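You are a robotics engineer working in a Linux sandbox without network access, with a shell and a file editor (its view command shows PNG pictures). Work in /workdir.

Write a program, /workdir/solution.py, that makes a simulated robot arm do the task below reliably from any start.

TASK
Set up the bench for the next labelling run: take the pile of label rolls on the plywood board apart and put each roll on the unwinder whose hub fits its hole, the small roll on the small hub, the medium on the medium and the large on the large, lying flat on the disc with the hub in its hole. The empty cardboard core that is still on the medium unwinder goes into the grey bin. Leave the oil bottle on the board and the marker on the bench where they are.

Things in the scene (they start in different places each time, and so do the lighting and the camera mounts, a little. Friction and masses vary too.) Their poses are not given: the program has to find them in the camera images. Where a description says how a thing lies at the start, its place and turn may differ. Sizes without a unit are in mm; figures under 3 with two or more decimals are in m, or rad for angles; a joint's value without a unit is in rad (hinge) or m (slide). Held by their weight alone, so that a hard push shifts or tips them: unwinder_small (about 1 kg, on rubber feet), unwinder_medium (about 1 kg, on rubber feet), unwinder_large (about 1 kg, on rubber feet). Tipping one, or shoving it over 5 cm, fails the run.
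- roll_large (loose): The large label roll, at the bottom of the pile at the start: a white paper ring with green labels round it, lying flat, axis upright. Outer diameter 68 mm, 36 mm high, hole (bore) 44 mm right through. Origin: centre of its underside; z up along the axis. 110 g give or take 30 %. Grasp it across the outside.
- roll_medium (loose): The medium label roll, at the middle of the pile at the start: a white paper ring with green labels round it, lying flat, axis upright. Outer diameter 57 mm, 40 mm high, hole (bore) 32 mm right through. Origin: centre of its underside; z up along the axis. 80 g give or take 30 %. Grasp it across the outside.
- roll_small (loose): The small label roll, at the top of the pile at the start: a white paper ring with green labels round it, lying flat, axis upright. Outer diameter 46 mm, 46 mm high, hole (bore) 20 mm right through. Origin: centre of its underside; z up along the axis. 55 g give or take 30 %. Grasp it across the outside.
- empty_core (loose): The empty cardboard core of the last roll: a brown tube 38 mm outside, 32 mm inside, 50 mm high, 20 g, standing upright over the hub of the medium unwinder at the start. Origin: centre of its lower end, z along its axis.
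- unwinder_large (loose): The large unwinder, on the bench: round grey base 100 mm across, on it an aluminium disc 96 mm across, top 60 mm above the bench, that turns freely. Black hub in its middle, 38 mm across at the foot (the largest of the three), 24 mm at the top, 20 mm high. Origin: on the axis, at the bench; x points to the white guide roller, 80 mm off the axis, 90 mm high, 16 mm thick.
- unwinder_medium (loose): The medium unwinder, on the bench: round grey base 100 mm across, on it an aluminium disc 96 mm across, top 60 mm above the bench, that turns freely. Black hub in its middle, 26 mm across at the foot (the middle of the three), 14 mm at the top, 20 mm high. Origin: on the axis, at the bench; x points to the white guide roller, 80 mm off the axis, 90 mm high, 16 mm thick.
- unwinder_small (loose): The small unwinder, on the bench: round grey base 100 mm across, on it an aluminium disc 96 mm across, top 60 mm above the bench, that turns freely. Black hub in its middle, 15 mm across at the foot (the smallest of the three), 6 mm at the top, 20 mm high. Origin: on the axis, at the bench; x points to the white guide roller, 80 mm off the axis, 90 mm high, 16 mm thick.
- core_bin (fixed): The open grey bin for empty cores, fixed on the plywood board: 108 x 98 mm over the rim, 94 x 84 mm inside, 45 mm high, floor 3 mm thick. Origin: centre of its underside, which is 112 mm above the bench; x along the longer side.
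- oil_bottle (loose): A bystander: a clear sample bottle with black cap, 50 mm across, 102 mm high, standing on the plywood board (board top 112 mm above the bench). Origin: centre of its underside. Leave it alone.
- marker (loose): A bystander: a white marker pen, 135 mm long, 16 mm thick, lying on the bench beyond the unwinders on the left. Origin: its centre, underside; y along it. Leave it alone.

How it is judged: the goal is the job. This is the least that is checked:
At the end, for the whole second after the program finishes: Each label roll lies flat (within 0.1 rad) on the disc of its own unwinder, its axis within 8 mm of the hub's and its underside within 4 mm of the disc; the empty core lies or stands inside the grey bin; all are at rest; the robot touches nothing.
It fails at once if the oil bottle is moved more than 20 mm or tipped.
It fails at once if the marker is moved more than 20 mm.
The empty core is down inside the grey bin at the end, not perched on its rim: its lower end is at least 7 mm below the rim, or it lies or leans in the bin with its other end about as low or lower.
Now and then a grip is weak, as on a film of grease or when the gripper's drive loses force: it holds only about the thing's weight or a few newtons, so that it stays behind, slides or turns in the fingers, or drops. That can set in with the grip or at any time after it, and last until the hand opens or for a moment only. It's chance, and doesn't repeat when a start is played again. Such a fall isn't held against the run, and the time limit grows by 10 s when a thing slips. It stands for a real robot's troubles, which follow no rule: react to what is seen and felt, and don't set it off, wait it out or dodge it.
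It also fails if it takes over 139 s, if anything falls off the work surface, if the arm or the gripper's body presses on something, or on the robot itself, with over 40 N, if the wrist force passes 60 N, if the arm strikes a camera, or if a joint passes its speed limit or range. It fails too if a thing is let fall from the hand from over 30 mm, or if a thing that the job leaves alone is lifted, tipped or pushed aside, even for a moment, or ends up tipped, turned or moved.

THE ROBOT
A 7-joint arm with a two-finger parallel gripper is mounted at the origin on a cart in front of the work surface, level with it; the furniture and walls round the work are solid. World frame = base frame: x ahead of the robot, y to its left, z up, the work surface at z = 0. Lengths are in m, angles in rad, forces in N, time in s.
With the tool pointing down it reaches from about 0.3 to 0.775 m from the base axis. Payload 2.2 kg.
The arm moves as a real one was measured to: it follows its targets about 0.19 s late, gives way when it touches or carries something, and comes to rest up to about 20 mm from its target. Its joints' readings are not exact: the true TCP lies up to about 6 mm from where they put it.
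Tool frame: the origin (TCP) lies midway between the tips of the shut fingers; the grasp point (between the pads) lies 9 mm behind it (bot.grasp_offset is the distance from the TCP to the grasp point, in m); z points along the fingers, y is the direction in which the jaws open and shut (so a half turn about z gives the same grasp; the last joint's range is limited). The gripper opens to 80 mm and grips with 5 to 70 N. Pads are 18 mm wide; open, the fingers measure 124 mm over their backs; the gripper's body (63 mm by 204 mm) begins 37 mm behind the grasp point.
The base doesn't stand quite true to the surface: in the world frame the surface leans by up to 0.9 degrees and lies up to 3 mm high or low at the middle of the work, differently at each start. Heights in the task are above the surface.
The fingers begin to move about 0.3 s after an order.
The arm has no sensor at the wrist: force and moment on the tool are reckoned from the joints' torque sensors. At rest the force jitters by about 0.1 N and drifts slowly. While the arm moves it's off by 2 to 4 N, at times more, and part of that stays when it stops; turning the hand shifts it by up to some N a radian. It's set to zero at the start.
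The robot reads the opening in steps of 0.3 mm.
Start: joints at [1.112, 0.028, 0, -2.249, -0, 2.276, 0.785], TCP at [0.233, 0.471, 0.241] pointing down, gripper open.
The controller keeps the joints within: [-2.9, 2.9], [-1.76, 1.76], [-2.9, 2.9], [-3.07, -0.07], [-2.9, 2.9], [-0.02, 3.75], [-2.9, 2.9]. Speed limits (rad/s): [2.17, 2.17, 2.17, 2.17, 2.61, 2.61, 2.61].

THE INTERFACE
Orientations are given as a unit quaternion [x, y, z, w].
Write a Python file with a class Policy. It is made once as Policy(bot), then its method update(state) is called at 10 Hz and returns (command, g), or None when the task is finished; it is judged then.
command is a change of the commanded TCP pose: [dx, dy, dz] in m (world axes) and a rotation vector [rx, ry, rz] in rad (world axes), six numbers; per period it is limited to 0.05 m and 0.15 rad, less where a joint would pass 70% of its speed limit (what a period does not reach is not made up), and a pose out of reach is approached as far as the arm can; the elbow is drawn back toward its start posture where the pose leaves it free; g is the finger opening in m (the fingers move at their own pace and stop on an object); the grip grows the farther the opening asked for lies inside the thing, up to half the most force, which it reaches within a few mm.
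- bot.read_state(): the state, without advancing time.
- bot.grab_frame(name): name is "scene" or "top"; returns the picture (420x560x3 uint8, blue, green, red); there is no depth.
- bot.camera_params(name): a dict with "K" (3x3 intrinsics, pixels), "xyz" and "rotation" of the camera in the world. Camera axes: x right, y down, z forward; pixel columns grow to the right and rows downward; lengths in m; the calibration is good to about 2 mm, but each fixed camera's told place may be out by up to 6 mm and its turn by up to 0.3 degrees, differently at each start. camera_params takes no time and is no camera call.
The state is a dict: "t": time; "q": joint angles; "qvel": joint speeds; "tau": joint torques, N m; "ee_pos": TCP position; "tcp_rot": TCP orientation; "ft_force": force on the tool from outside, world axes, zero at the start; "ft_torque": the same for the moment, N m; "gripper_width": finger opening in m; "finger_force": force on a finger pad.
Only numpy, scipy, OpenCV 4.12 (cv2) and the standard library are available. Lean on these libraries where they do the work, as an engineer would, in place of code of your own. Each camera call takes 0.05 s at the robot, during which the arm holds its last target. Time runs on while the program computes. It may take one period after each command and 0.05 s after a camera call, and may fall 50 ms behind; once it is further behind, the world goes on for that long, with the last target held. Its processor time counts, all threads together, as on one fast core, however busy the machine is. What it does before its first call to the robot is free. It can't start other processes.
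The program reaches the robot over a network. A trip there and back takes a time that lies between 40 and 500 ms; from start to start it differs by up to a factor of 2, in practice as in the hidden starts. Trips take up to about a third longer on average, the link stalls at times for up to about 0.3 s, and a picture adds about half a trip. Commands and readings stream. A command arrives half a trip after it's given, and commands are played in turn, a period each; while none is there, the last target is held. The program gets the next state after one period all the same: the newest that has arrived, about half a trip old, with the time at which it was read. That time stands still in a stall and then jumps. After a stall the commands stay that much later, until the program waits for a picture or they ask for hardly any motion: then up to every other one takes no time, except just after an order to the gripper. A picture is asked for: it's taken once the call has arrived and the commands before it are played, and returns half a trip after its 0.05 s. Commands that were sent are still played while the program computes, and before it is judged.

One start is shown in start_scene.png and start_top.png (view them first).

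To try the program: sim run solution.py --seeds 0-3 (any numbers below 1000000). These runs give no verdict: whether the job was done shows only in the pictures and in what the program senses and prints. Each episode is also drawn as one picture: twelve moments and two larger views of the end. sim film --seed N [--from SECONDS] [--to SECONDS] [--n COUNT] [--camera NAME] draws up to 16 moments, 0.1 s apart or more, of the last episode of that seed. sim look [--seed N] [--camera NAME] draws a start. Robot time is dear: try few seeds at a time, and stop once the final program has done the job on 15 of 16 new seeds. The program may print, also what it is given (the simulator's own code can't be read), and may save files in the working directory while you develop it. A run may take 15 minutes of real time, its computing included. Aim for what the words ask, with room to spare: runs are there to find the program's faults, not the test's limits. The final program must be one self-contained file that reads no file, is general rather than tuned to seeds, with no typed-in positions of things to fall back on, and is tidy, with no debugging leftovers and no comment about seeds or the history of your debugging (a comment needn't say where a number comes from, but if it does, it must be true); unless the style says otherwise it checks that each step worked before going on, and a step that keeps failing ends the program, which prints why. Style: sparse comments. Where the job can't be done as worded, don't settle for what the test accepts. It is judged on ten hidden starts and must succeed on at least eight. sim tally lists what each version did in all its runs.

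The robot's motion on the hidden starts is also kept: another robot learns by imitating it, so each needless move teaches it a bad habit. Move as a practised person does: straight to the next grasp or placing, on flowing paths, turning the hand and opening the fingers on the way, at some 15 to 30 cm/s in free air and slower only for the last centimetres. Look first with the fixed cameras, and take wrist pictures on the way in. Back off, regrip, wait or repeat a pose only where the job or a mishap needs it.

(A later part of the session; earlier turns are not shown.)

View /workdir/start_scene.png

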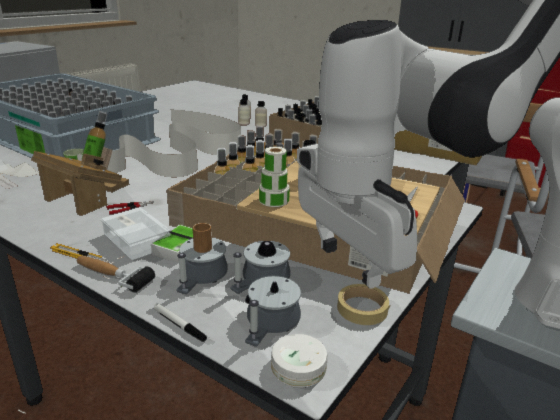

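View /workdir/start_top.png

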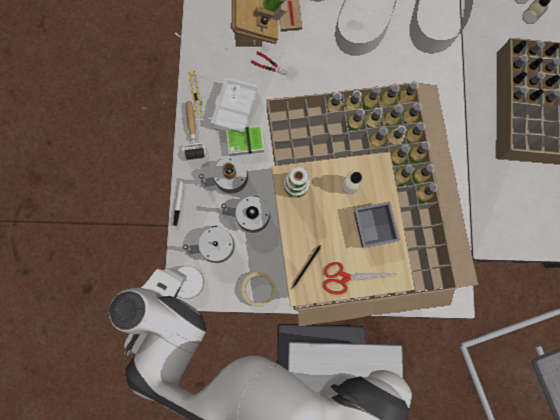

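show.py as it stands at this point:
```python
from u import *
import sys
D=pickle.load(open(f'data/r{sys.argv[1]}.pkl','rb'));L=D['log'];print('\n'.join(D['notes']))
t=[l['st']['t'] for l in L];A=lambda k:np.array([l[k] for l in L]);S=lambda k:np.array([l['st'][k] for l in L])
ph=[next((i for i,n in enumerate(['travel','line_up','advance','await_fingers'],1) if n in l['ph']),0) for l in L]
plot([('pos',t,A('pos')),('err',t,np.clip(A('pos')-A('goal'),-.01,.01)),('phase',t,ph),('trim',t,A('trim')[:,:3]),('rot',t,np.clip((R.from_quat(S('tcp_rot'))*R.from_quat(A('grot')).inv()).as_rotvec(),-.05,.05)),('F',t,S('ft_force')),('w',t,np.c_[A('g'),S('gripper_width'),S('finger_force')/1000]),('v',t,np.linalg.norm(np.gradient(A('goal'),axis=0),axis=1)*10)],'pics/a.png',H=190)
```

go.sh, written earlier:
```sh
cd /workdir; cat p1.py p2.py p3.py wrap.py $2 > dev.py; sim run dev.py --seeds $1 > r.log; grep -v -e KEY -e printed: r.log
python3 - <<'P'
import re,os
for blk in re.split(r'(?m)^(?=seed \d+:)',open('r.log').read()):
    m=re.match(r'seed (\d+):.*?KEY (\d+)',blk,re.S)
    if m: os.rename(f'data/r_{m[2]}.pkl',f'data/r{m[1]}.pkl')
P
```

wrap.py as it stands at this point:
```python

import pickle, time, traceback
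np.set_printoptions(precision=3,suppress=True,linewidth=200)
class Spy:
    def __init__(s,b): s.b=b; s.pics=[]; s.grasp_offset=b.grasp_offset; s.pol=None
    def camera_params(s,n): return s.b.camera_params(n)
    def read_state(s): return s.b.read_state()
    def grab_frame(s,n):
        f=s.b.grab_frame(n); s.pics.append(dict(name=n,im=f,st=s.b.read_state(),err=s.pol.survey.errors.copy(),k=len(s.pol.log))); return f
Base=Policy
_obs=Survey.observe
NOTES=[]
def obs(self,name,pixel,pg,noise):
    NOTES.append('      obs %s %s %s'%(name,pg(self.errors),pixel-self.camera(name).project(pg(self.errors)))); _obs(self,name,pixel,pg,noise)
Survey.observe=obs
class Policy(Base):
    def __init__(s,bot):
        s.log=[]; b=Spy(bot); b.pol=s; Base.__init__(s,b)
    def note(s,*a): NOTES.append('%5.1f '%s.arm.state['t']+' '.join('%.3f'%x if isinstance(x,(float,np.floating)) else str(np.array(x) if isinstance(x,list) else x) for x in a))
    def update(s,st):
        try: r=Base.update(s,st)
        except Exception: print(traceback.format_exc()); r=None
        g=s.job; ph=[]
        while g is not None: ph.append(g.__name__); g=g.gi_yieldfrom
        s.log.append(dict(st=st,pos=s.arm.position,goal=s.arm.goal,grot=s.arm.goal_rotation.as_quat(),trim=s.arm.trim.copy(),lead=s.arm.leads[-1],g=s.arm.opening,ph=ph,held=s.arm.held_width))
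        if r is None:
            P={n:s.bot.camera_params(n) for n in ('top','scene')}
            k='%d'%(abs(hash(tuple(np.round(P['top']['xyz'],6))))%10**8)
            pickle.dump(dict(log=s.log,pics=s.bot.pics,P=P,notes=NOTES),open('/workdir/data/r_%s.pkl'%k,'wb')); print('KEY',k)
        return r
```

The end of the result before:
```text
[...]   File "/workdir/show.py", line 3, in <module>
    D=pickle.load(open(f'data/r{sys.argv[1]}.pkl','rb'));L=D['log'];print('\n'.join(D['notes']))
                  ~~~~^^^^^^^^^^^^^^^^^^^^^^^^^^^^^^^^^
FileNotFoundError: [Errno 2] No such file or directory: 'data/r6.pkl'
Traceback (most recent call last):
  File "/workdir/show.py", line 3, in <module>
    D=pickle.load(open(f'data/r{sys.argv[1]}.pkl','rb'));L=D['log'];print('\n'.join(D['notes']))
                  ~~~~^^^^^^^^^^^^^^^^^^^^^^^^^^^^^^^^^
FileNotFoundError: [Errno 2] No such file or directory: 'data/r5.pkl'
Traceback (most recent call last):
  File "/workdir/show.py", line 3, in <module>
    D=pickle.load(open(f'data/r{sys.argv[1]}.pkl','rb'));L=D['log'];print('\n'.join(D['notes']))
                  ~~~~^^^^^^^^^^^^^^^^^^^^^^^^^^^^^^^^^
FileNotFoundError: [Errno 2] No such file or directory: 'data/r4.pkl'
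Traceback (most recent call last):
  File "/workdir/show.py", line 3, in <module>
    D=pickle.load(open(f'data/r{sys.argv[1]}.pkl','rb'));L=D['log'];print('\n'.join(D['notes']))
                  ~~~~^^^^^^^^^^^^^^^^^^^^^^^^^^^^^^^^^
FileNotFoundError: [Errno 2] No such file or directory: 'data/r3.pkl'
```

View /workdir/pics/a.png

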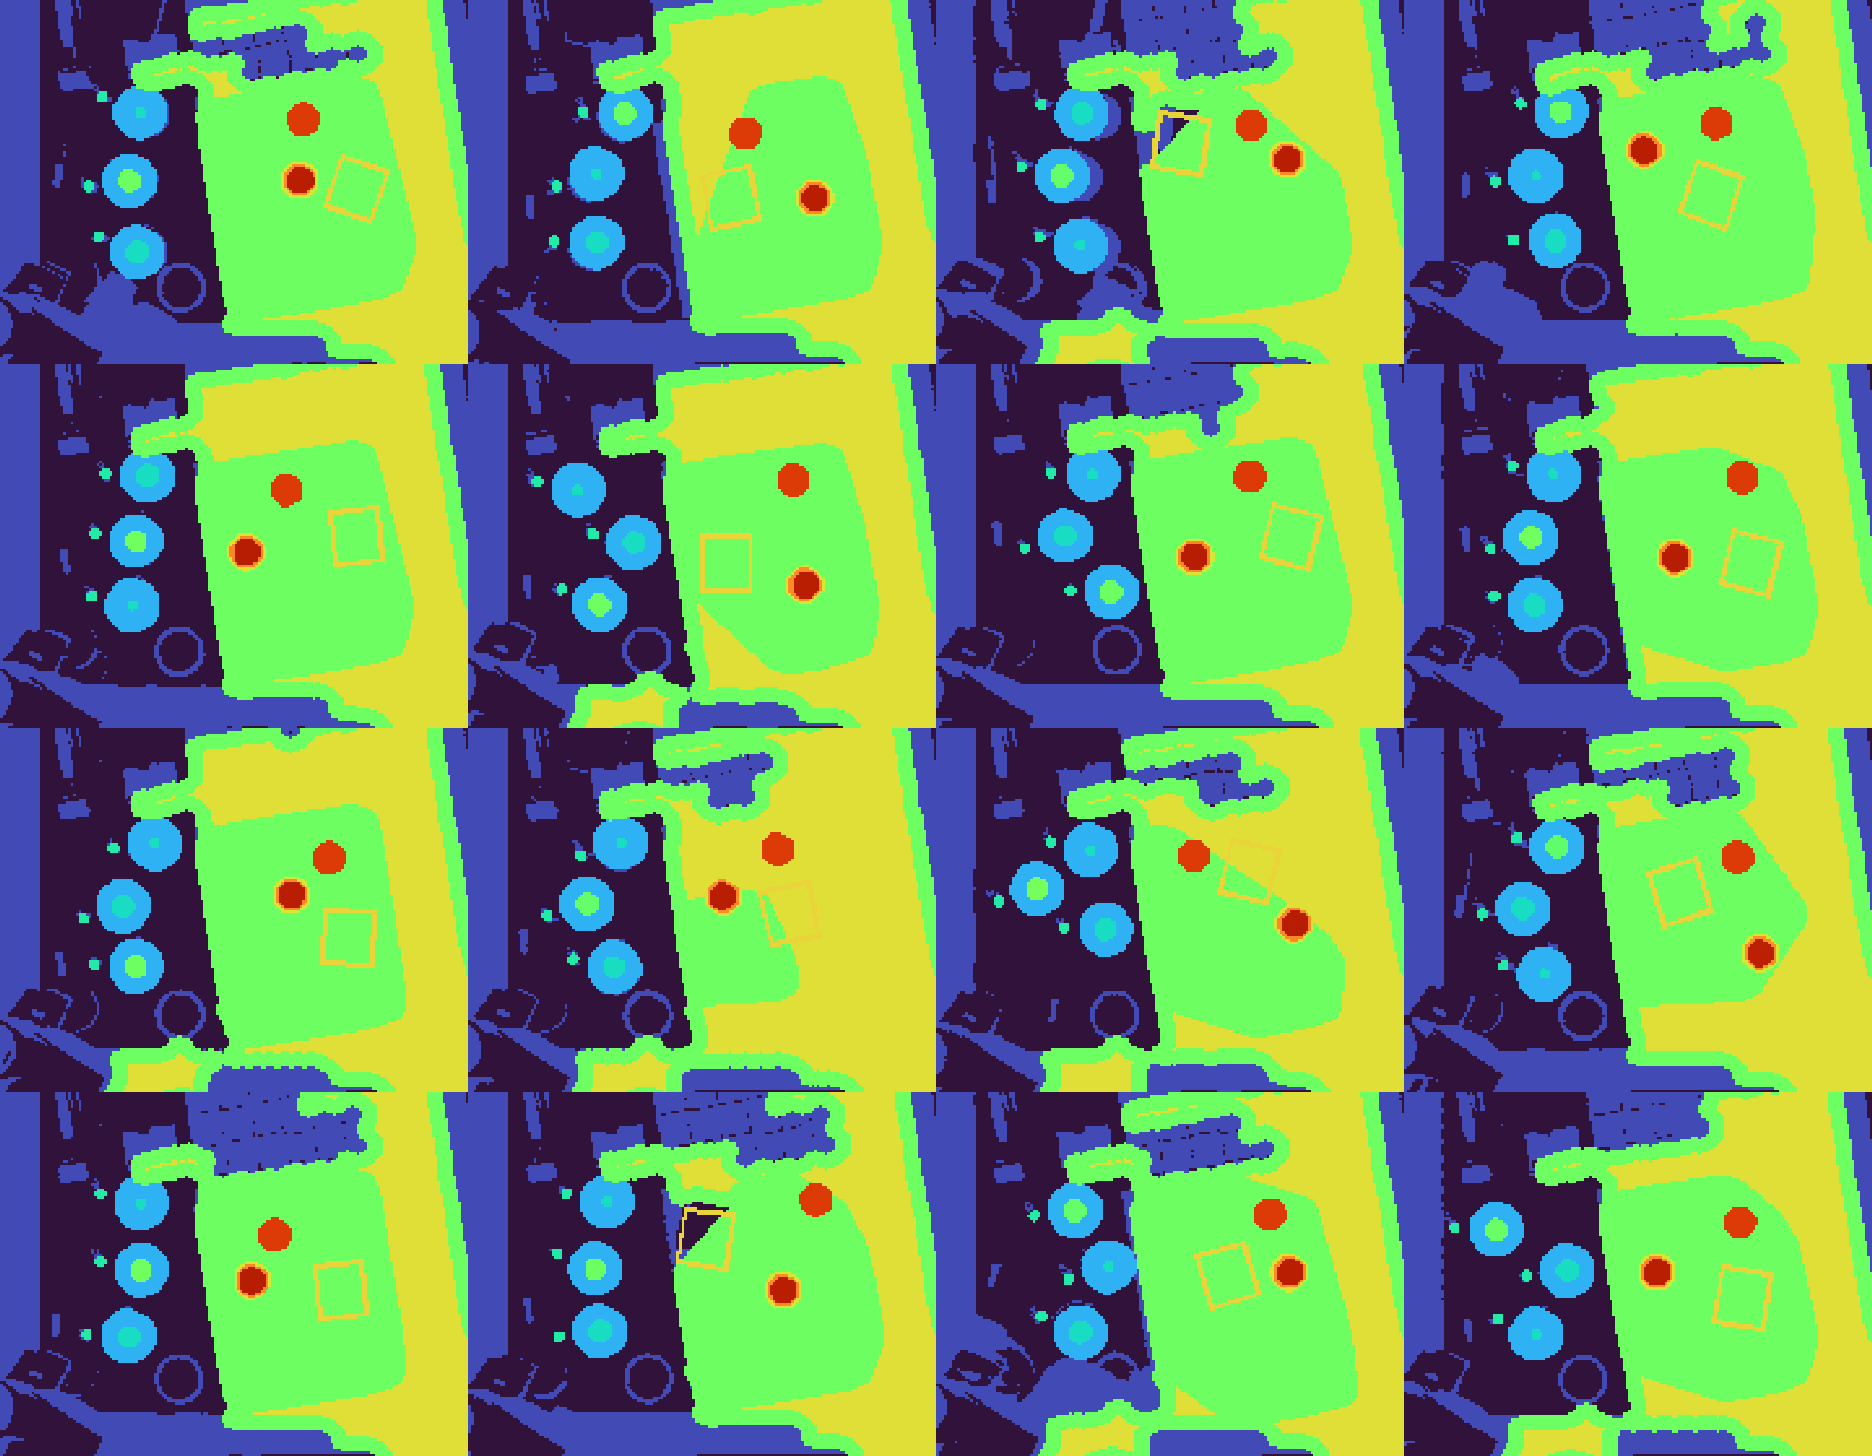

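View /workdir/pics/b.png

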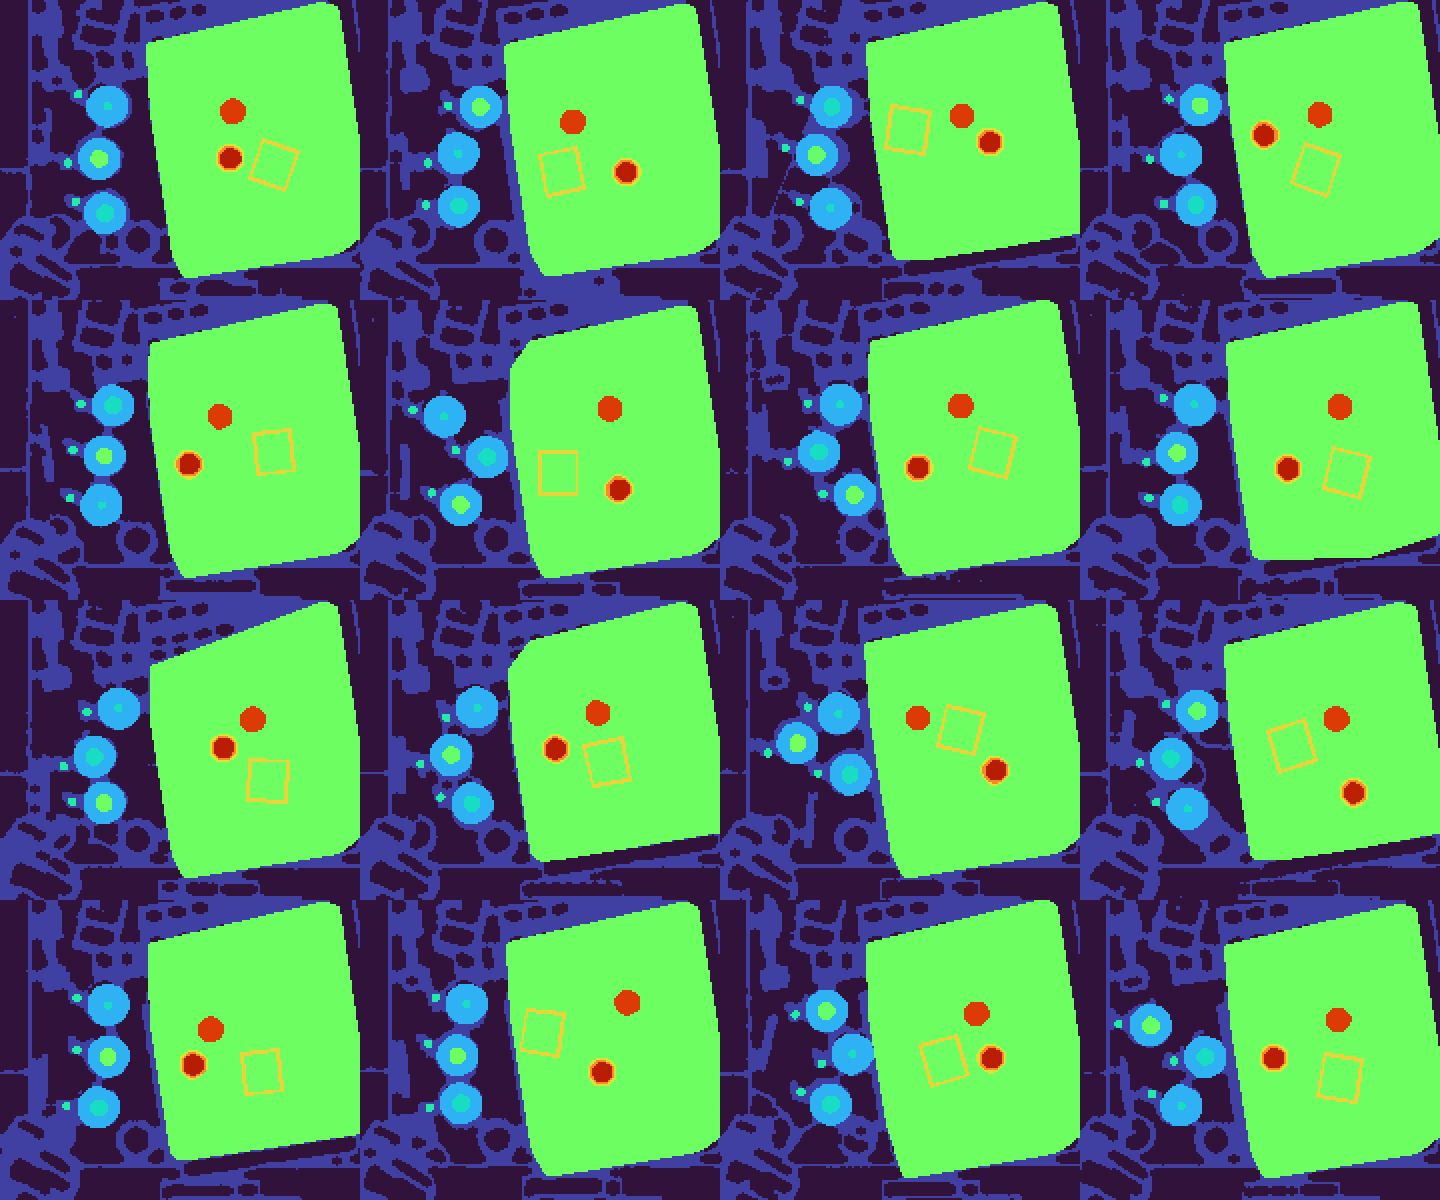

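```bash
cd /workdir; sed -i 's/s.arm.leads\[-1\]/s.arm.lead/' wrap.py; bash go.sh 3-6; for i in 6 5 4 3; do echo == $i; python3 show.py $i|grep -v -e 'sight core' -e obs; done
```

View /workdir/pics/a.png

```text
seed 3: ran (34.66 s, 1.35 s of it while the program computed)
  peaks (forces smoothed over 0.04 s; joint_speed as a share of its limit): {'wrist_N': 6.32, 'joint_speed': 0.4}
seed 4: ran (35.59 s, 1.39 s of it while the program computed)
  peaks (forces smoothed over 0.04 s; joint_speed as a share of its limit): {'wrist_N': 9.17, 'joint_speed': 0.46}
seed 5: ran (38.79 s, 1.39 s of it while the program computed)
  peaks (forces smoothed over 0.04 s; joint_speed as a share of its limit): {'wrist_N': 6.01, 'joint_speed': 0.49}
seed 6: ran (35.8 s, 1.4 s of it while the program computed)
  peaks (forces smoothed over 0.04 s; joint_speed as a share of its limit): {'wrist_N': 7.81, 'joint_speed': 0.4}
seed 3 drawn, picture: /workdir/pics/film_33_3.png
seed 4 drawn, picture: /workdir/pics/film_33_4.png
seed 5 drawn, picture: /workdir/pics/film_33_5.png
seed 6 drawn, picture: /workdir/pics/film_33_6.png
4 run
== 6
  0.0 sight small top 0.834 [ 0.071 -0.493  0.   ]
  0.0 pose [0.41  0.26  0.088] [1.571 0.   ] 0.315 [0.028 0.028 0.028]
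  5.1 grip 0.037 34.996 [-1.651 -0.026  0.285]
  5.1 pose [ 0.514 -0.084  0.141] [0.698 0.   ] 4.460 [ 0.017 -0.016 -0.016]
  8.9 placed True [-0.372  0.242  0.317] [0.371 0.    0.314]
  9.0 sight small top 0.844 [-0.007 -0.046  0.   ]
  9.6 pose [0.476 0.101 0.212] [1.745 0.   ] 0.481 [0.061 0.021 0.021]
 13.4 grip 0.045 34.987 [-0.477  0.735 -1.91 ]
 13.4 pose [0.634 0.297 0.082] [1.92 0.  ] 0.155 [0.022 0.022 0.022]
 17.8 placed True [ 0.967 -1.214 -0.314] [-0.726  0.    -3.921]
 17.9 sight medium top 0.578 [-1.097 -0.213  0.   ]
 18.6 pose [0.475 0.101 0.168] [1.92 0.  ] 0.011 [0.056 0.017 0.017]
 21.4 sight small top 0.691 [ 0.731 -1.826  0.   ]
 22.2 grip 0.057 34.992 [ 0.174 -0.008 -1.   ]
 22.2 pose [0.409 0.258 0.08 ] [2.094 0.   ] 0.074 [0.02  0.014 0.014]
 24.9 placed True [-0.86  -0.392  0.231] [ 0.091 -0.    -4.201]
 25.0 sight large top 0.848 [0.19  0.381 0.   ]
 25.6 pose [0.476 0.102 0.129] [2.094 0.   ] 0.001 [0.017 0.017 0.017]
 27.9 sight small top 0.715 [0.133 0.123 0.   ]
 27.9 sight medium top 0.798 [-0.532 -2.634  0.   ]
 28.6 grip 0.067 34.529 [-0.711  0.089 -1.505]
 28.6 pose [0.516 0.35  0.076] [1.745 0.   ] 0.302 [0.016 0.016 0.014]
 32.4 placed True [ 0.416 -0.041 -0.056] [-0.397  0.    -5.21 ]
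== 5
  0.0 sight small top 0.732 [-0.834 -2.508  0.   ]
  0.0 pose [0.385 0.345 0.088] [1.571 0.   ] 0.334 [0.028 0.028 0.028]
  5.1 grip 0.036 34.874 [-1.122 -1.183 -0.046]
  5.1 pose [0.466 0.1   0.142] [2.269 0.   ] 3.568 [ 0.03  -0.015 -0.015]
  8.6 placed True [ 0.464  0.78  -2.842] [0.125 0.    1.235]
  8.7 sight small top 0.760 [-0.082 -0.047  0.   ]
  9.2 pose [ 0.425 -0.055  0.209] [2.269 0.   ] 0.068 [0.061 0.021 0.021]
 12.7 grip 0.044 34.876 [-0.895 -1.185 -0.907]
 12.7 pose [0.608 0.385 0.083] [2.269 0.   ] 0.079 [0.023 0.023 0.023]
 17.0 placed True [ 0.717 -0.261  4.773] [-0.246  0.    -2.776]
 17.1 sight medium top 0.768 [-0.105  0.016  0.   ]
 17.7 pose [ 0.426 -0.053  0.165] [2.269 0.   ] 0.066 [0.053 0.017 0.017]
 21.2 sight small top 0.668 [ 0.657 -1.959  0.   ]
 21.9 grip 0.057 34.942 [-0.632 -0.631 -0.886]
 21.9 pose [0.386 0.34  0.079] [2.269 0.   ] 0.127 [0.019 0.019 0.019]
 26.3 placed True [ 1.048  0.259 -2.617] [ 0.022  0.    -4.078]
 26.4 sight large top 0.822 [0.168 2.471 0.   ]
 26.9 pose [ 0.427 -0.05   0.127] [2.269 0.   ] 0.064 [0.015 0.015 0.015]
 30.2 sight small top 0.695 [0.129 0.066 0.   ]
 30.2 sight medium top 0.718 [ 2.083 -3.033  0.   ]
 31.0 grip 0.067 34.477 [-0.981 -0.149 -1.417]
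 31.0 pose [0.506 0.278 0.075] [1.571 0.   ] 0.536 [0.015 0.015 0.015]
 35.0 placed True [1.3   0.278 3.312] [-0.57   0.    -5.153]
== 4
  0.0 sight small top 0.780 [-0.131  0.145  0.   ]
  0.0 pose [0.507 0.337 0.088] [1.92 0.  ] 0.482 [0.028 0.028 0.008]
  5.2 grip 0.036 34.871 [-0.204  0.101  0.296]
  5.2 pose [ 0.517 -0.088  0.141] [2.269 0.   ] 3.672 [ 0.029 -0.016 -0.016]
  9.2 placed True [-0.547 -0.188  2.358] [-1.682  0.     1.528]
  9.2 sight small top 0.784 [-0.051  0.05   0.   ]
  9.8 pose [0.489 0.122 0.21 ] [2.269 0.   ] 0.027 [0.067 0.021 0.021]
 13.1 grip 0.045 35.000 [-0.229 -0.375 -2.231]
 13.1 pose [0.387 0.341 0.082] [2.269 0.   ] 0.016 [0.022 0.022 0.022]
 16.6 placed True [ 1.228  0.043 -1.123] [ 0.209  0.    -4.001]
 16.7 sight medium top 0.791 [-0.408 -0.283  0.   ]
 17.2 pose [0.488 0.121 0.166] [2.269 0.   ] 0.026 [0.054 0.017 0.017]
 19.9 sight small top 0.743 [ 2.043 -1.018  0.   ]
 20.6 grip 0.057 34.995 [-0.639  0.109 -2.139]
 20.6 pose [0.511 0.334 0.077] [2.094 0.   ] 0.113 [0.017 0.014 0.014]
 24.2 placed True [ 0.417 -0.19  -0.908] [-0.468  0.    -5.337]
 24.4 sight large top 0.852 [0.191 0.438 0.   ]
 24.9 pose [0.489 0.122 0.127] [2.094 0.   ] 0.000 [0.015 0.015 0.015]
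 27.4 sight small top 0.818 [ 0.029 -0.013  0.   ]
 27.4 sight medium top 0.766 [ 0.294 -0.895  0.   ]
 28.1 grip 0.067 34.990 [-0.293 -0.205 -1.498]
 28.1 pose [0.636 0.313 0.074] [2.618 0.   ] 0.565 [0.008 0.008 0.008]
 31.9 placed True [ 0.161 -0.636 -0.633] [ 0.182  0.    -5.626]
== 3
  0.0 sight small top 0.668 [-0.332  0.334  0.   ]
  0.0 pose [0.633 0.297 0.087] [1.92 0.  ] 0.591 [0.027 0.027 0.007]
  5.4 grip 0.037 34.883 [-1.004  0.987 -0.118]
  5.4 pose [0.472 0.009 0.14 ] [1.92 0.  ] 5.806 [ 0.028 -0.032 -0.032]
  9.5 placed True [-0.045 -0.192 -3.709] [-1.639  0.     0.646]
  9.6 sight small top 0.680 [-0.003  0.052  0.   ]
 10.2 pose [0.559 0.135 0.21 ] [1.92 0.  ] 0.043 [0.067 0.021 0.021]
 13.6 grip 0.046 34.867 [-0.713  0.365 -1.963]
 13.6 pose [0.51  0.345 0.079] [1.92 0.  ] 0.074 [0.019 0.019 0.019]
 16.6 placed True [-0.252 -0.345  1.039] [-0.496  0.    -3.729]
 16.8 sight medium top 0.671 [-0.242 -0.719  0.   ]
 17.4 pose [0.559 0.134 0.165] [1.92 0.  ] 0.042 [0.053 0.017 0.017]
 20.0 sight small top 0.656 [-0.832 -2.889  0.   ]
 20.7 grip 0.057 34.856 [-0.534  0.565 -1.963]
 20.7 pose [0.632 0.297 0.076] [1.92 0.  ] 0.196 [0.016 0.016 0.01 ]
 24.2 placed True [ 0.237 -0.28   1.8  ] [-0.712  0.    -5.07 ]
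 24.3 sight large top 0.802 [ 0.415 -0.374  0.   ]
 24.8 pose [0.56  0.135 0.127] [1.92 0.  ] 0.041 [0.015 0.015 0.015]
 27.3 sight small top 0.680 [0.081 0.086 0.   ]
 27.3 sight medium top 0.655 [-0.791 -1.641  0.   ]
 27.9 grip 0.068 34.894 [-0.624  0.3   -1.208]
 27.9 pose [0.384 0.308 0.072] [1.745 0.   ] 0.231 [0.012 0.012 0.012]
 31.2 placed True [ 0.513  0.533 -0.044] [-0.541  0.    -4.995]
```

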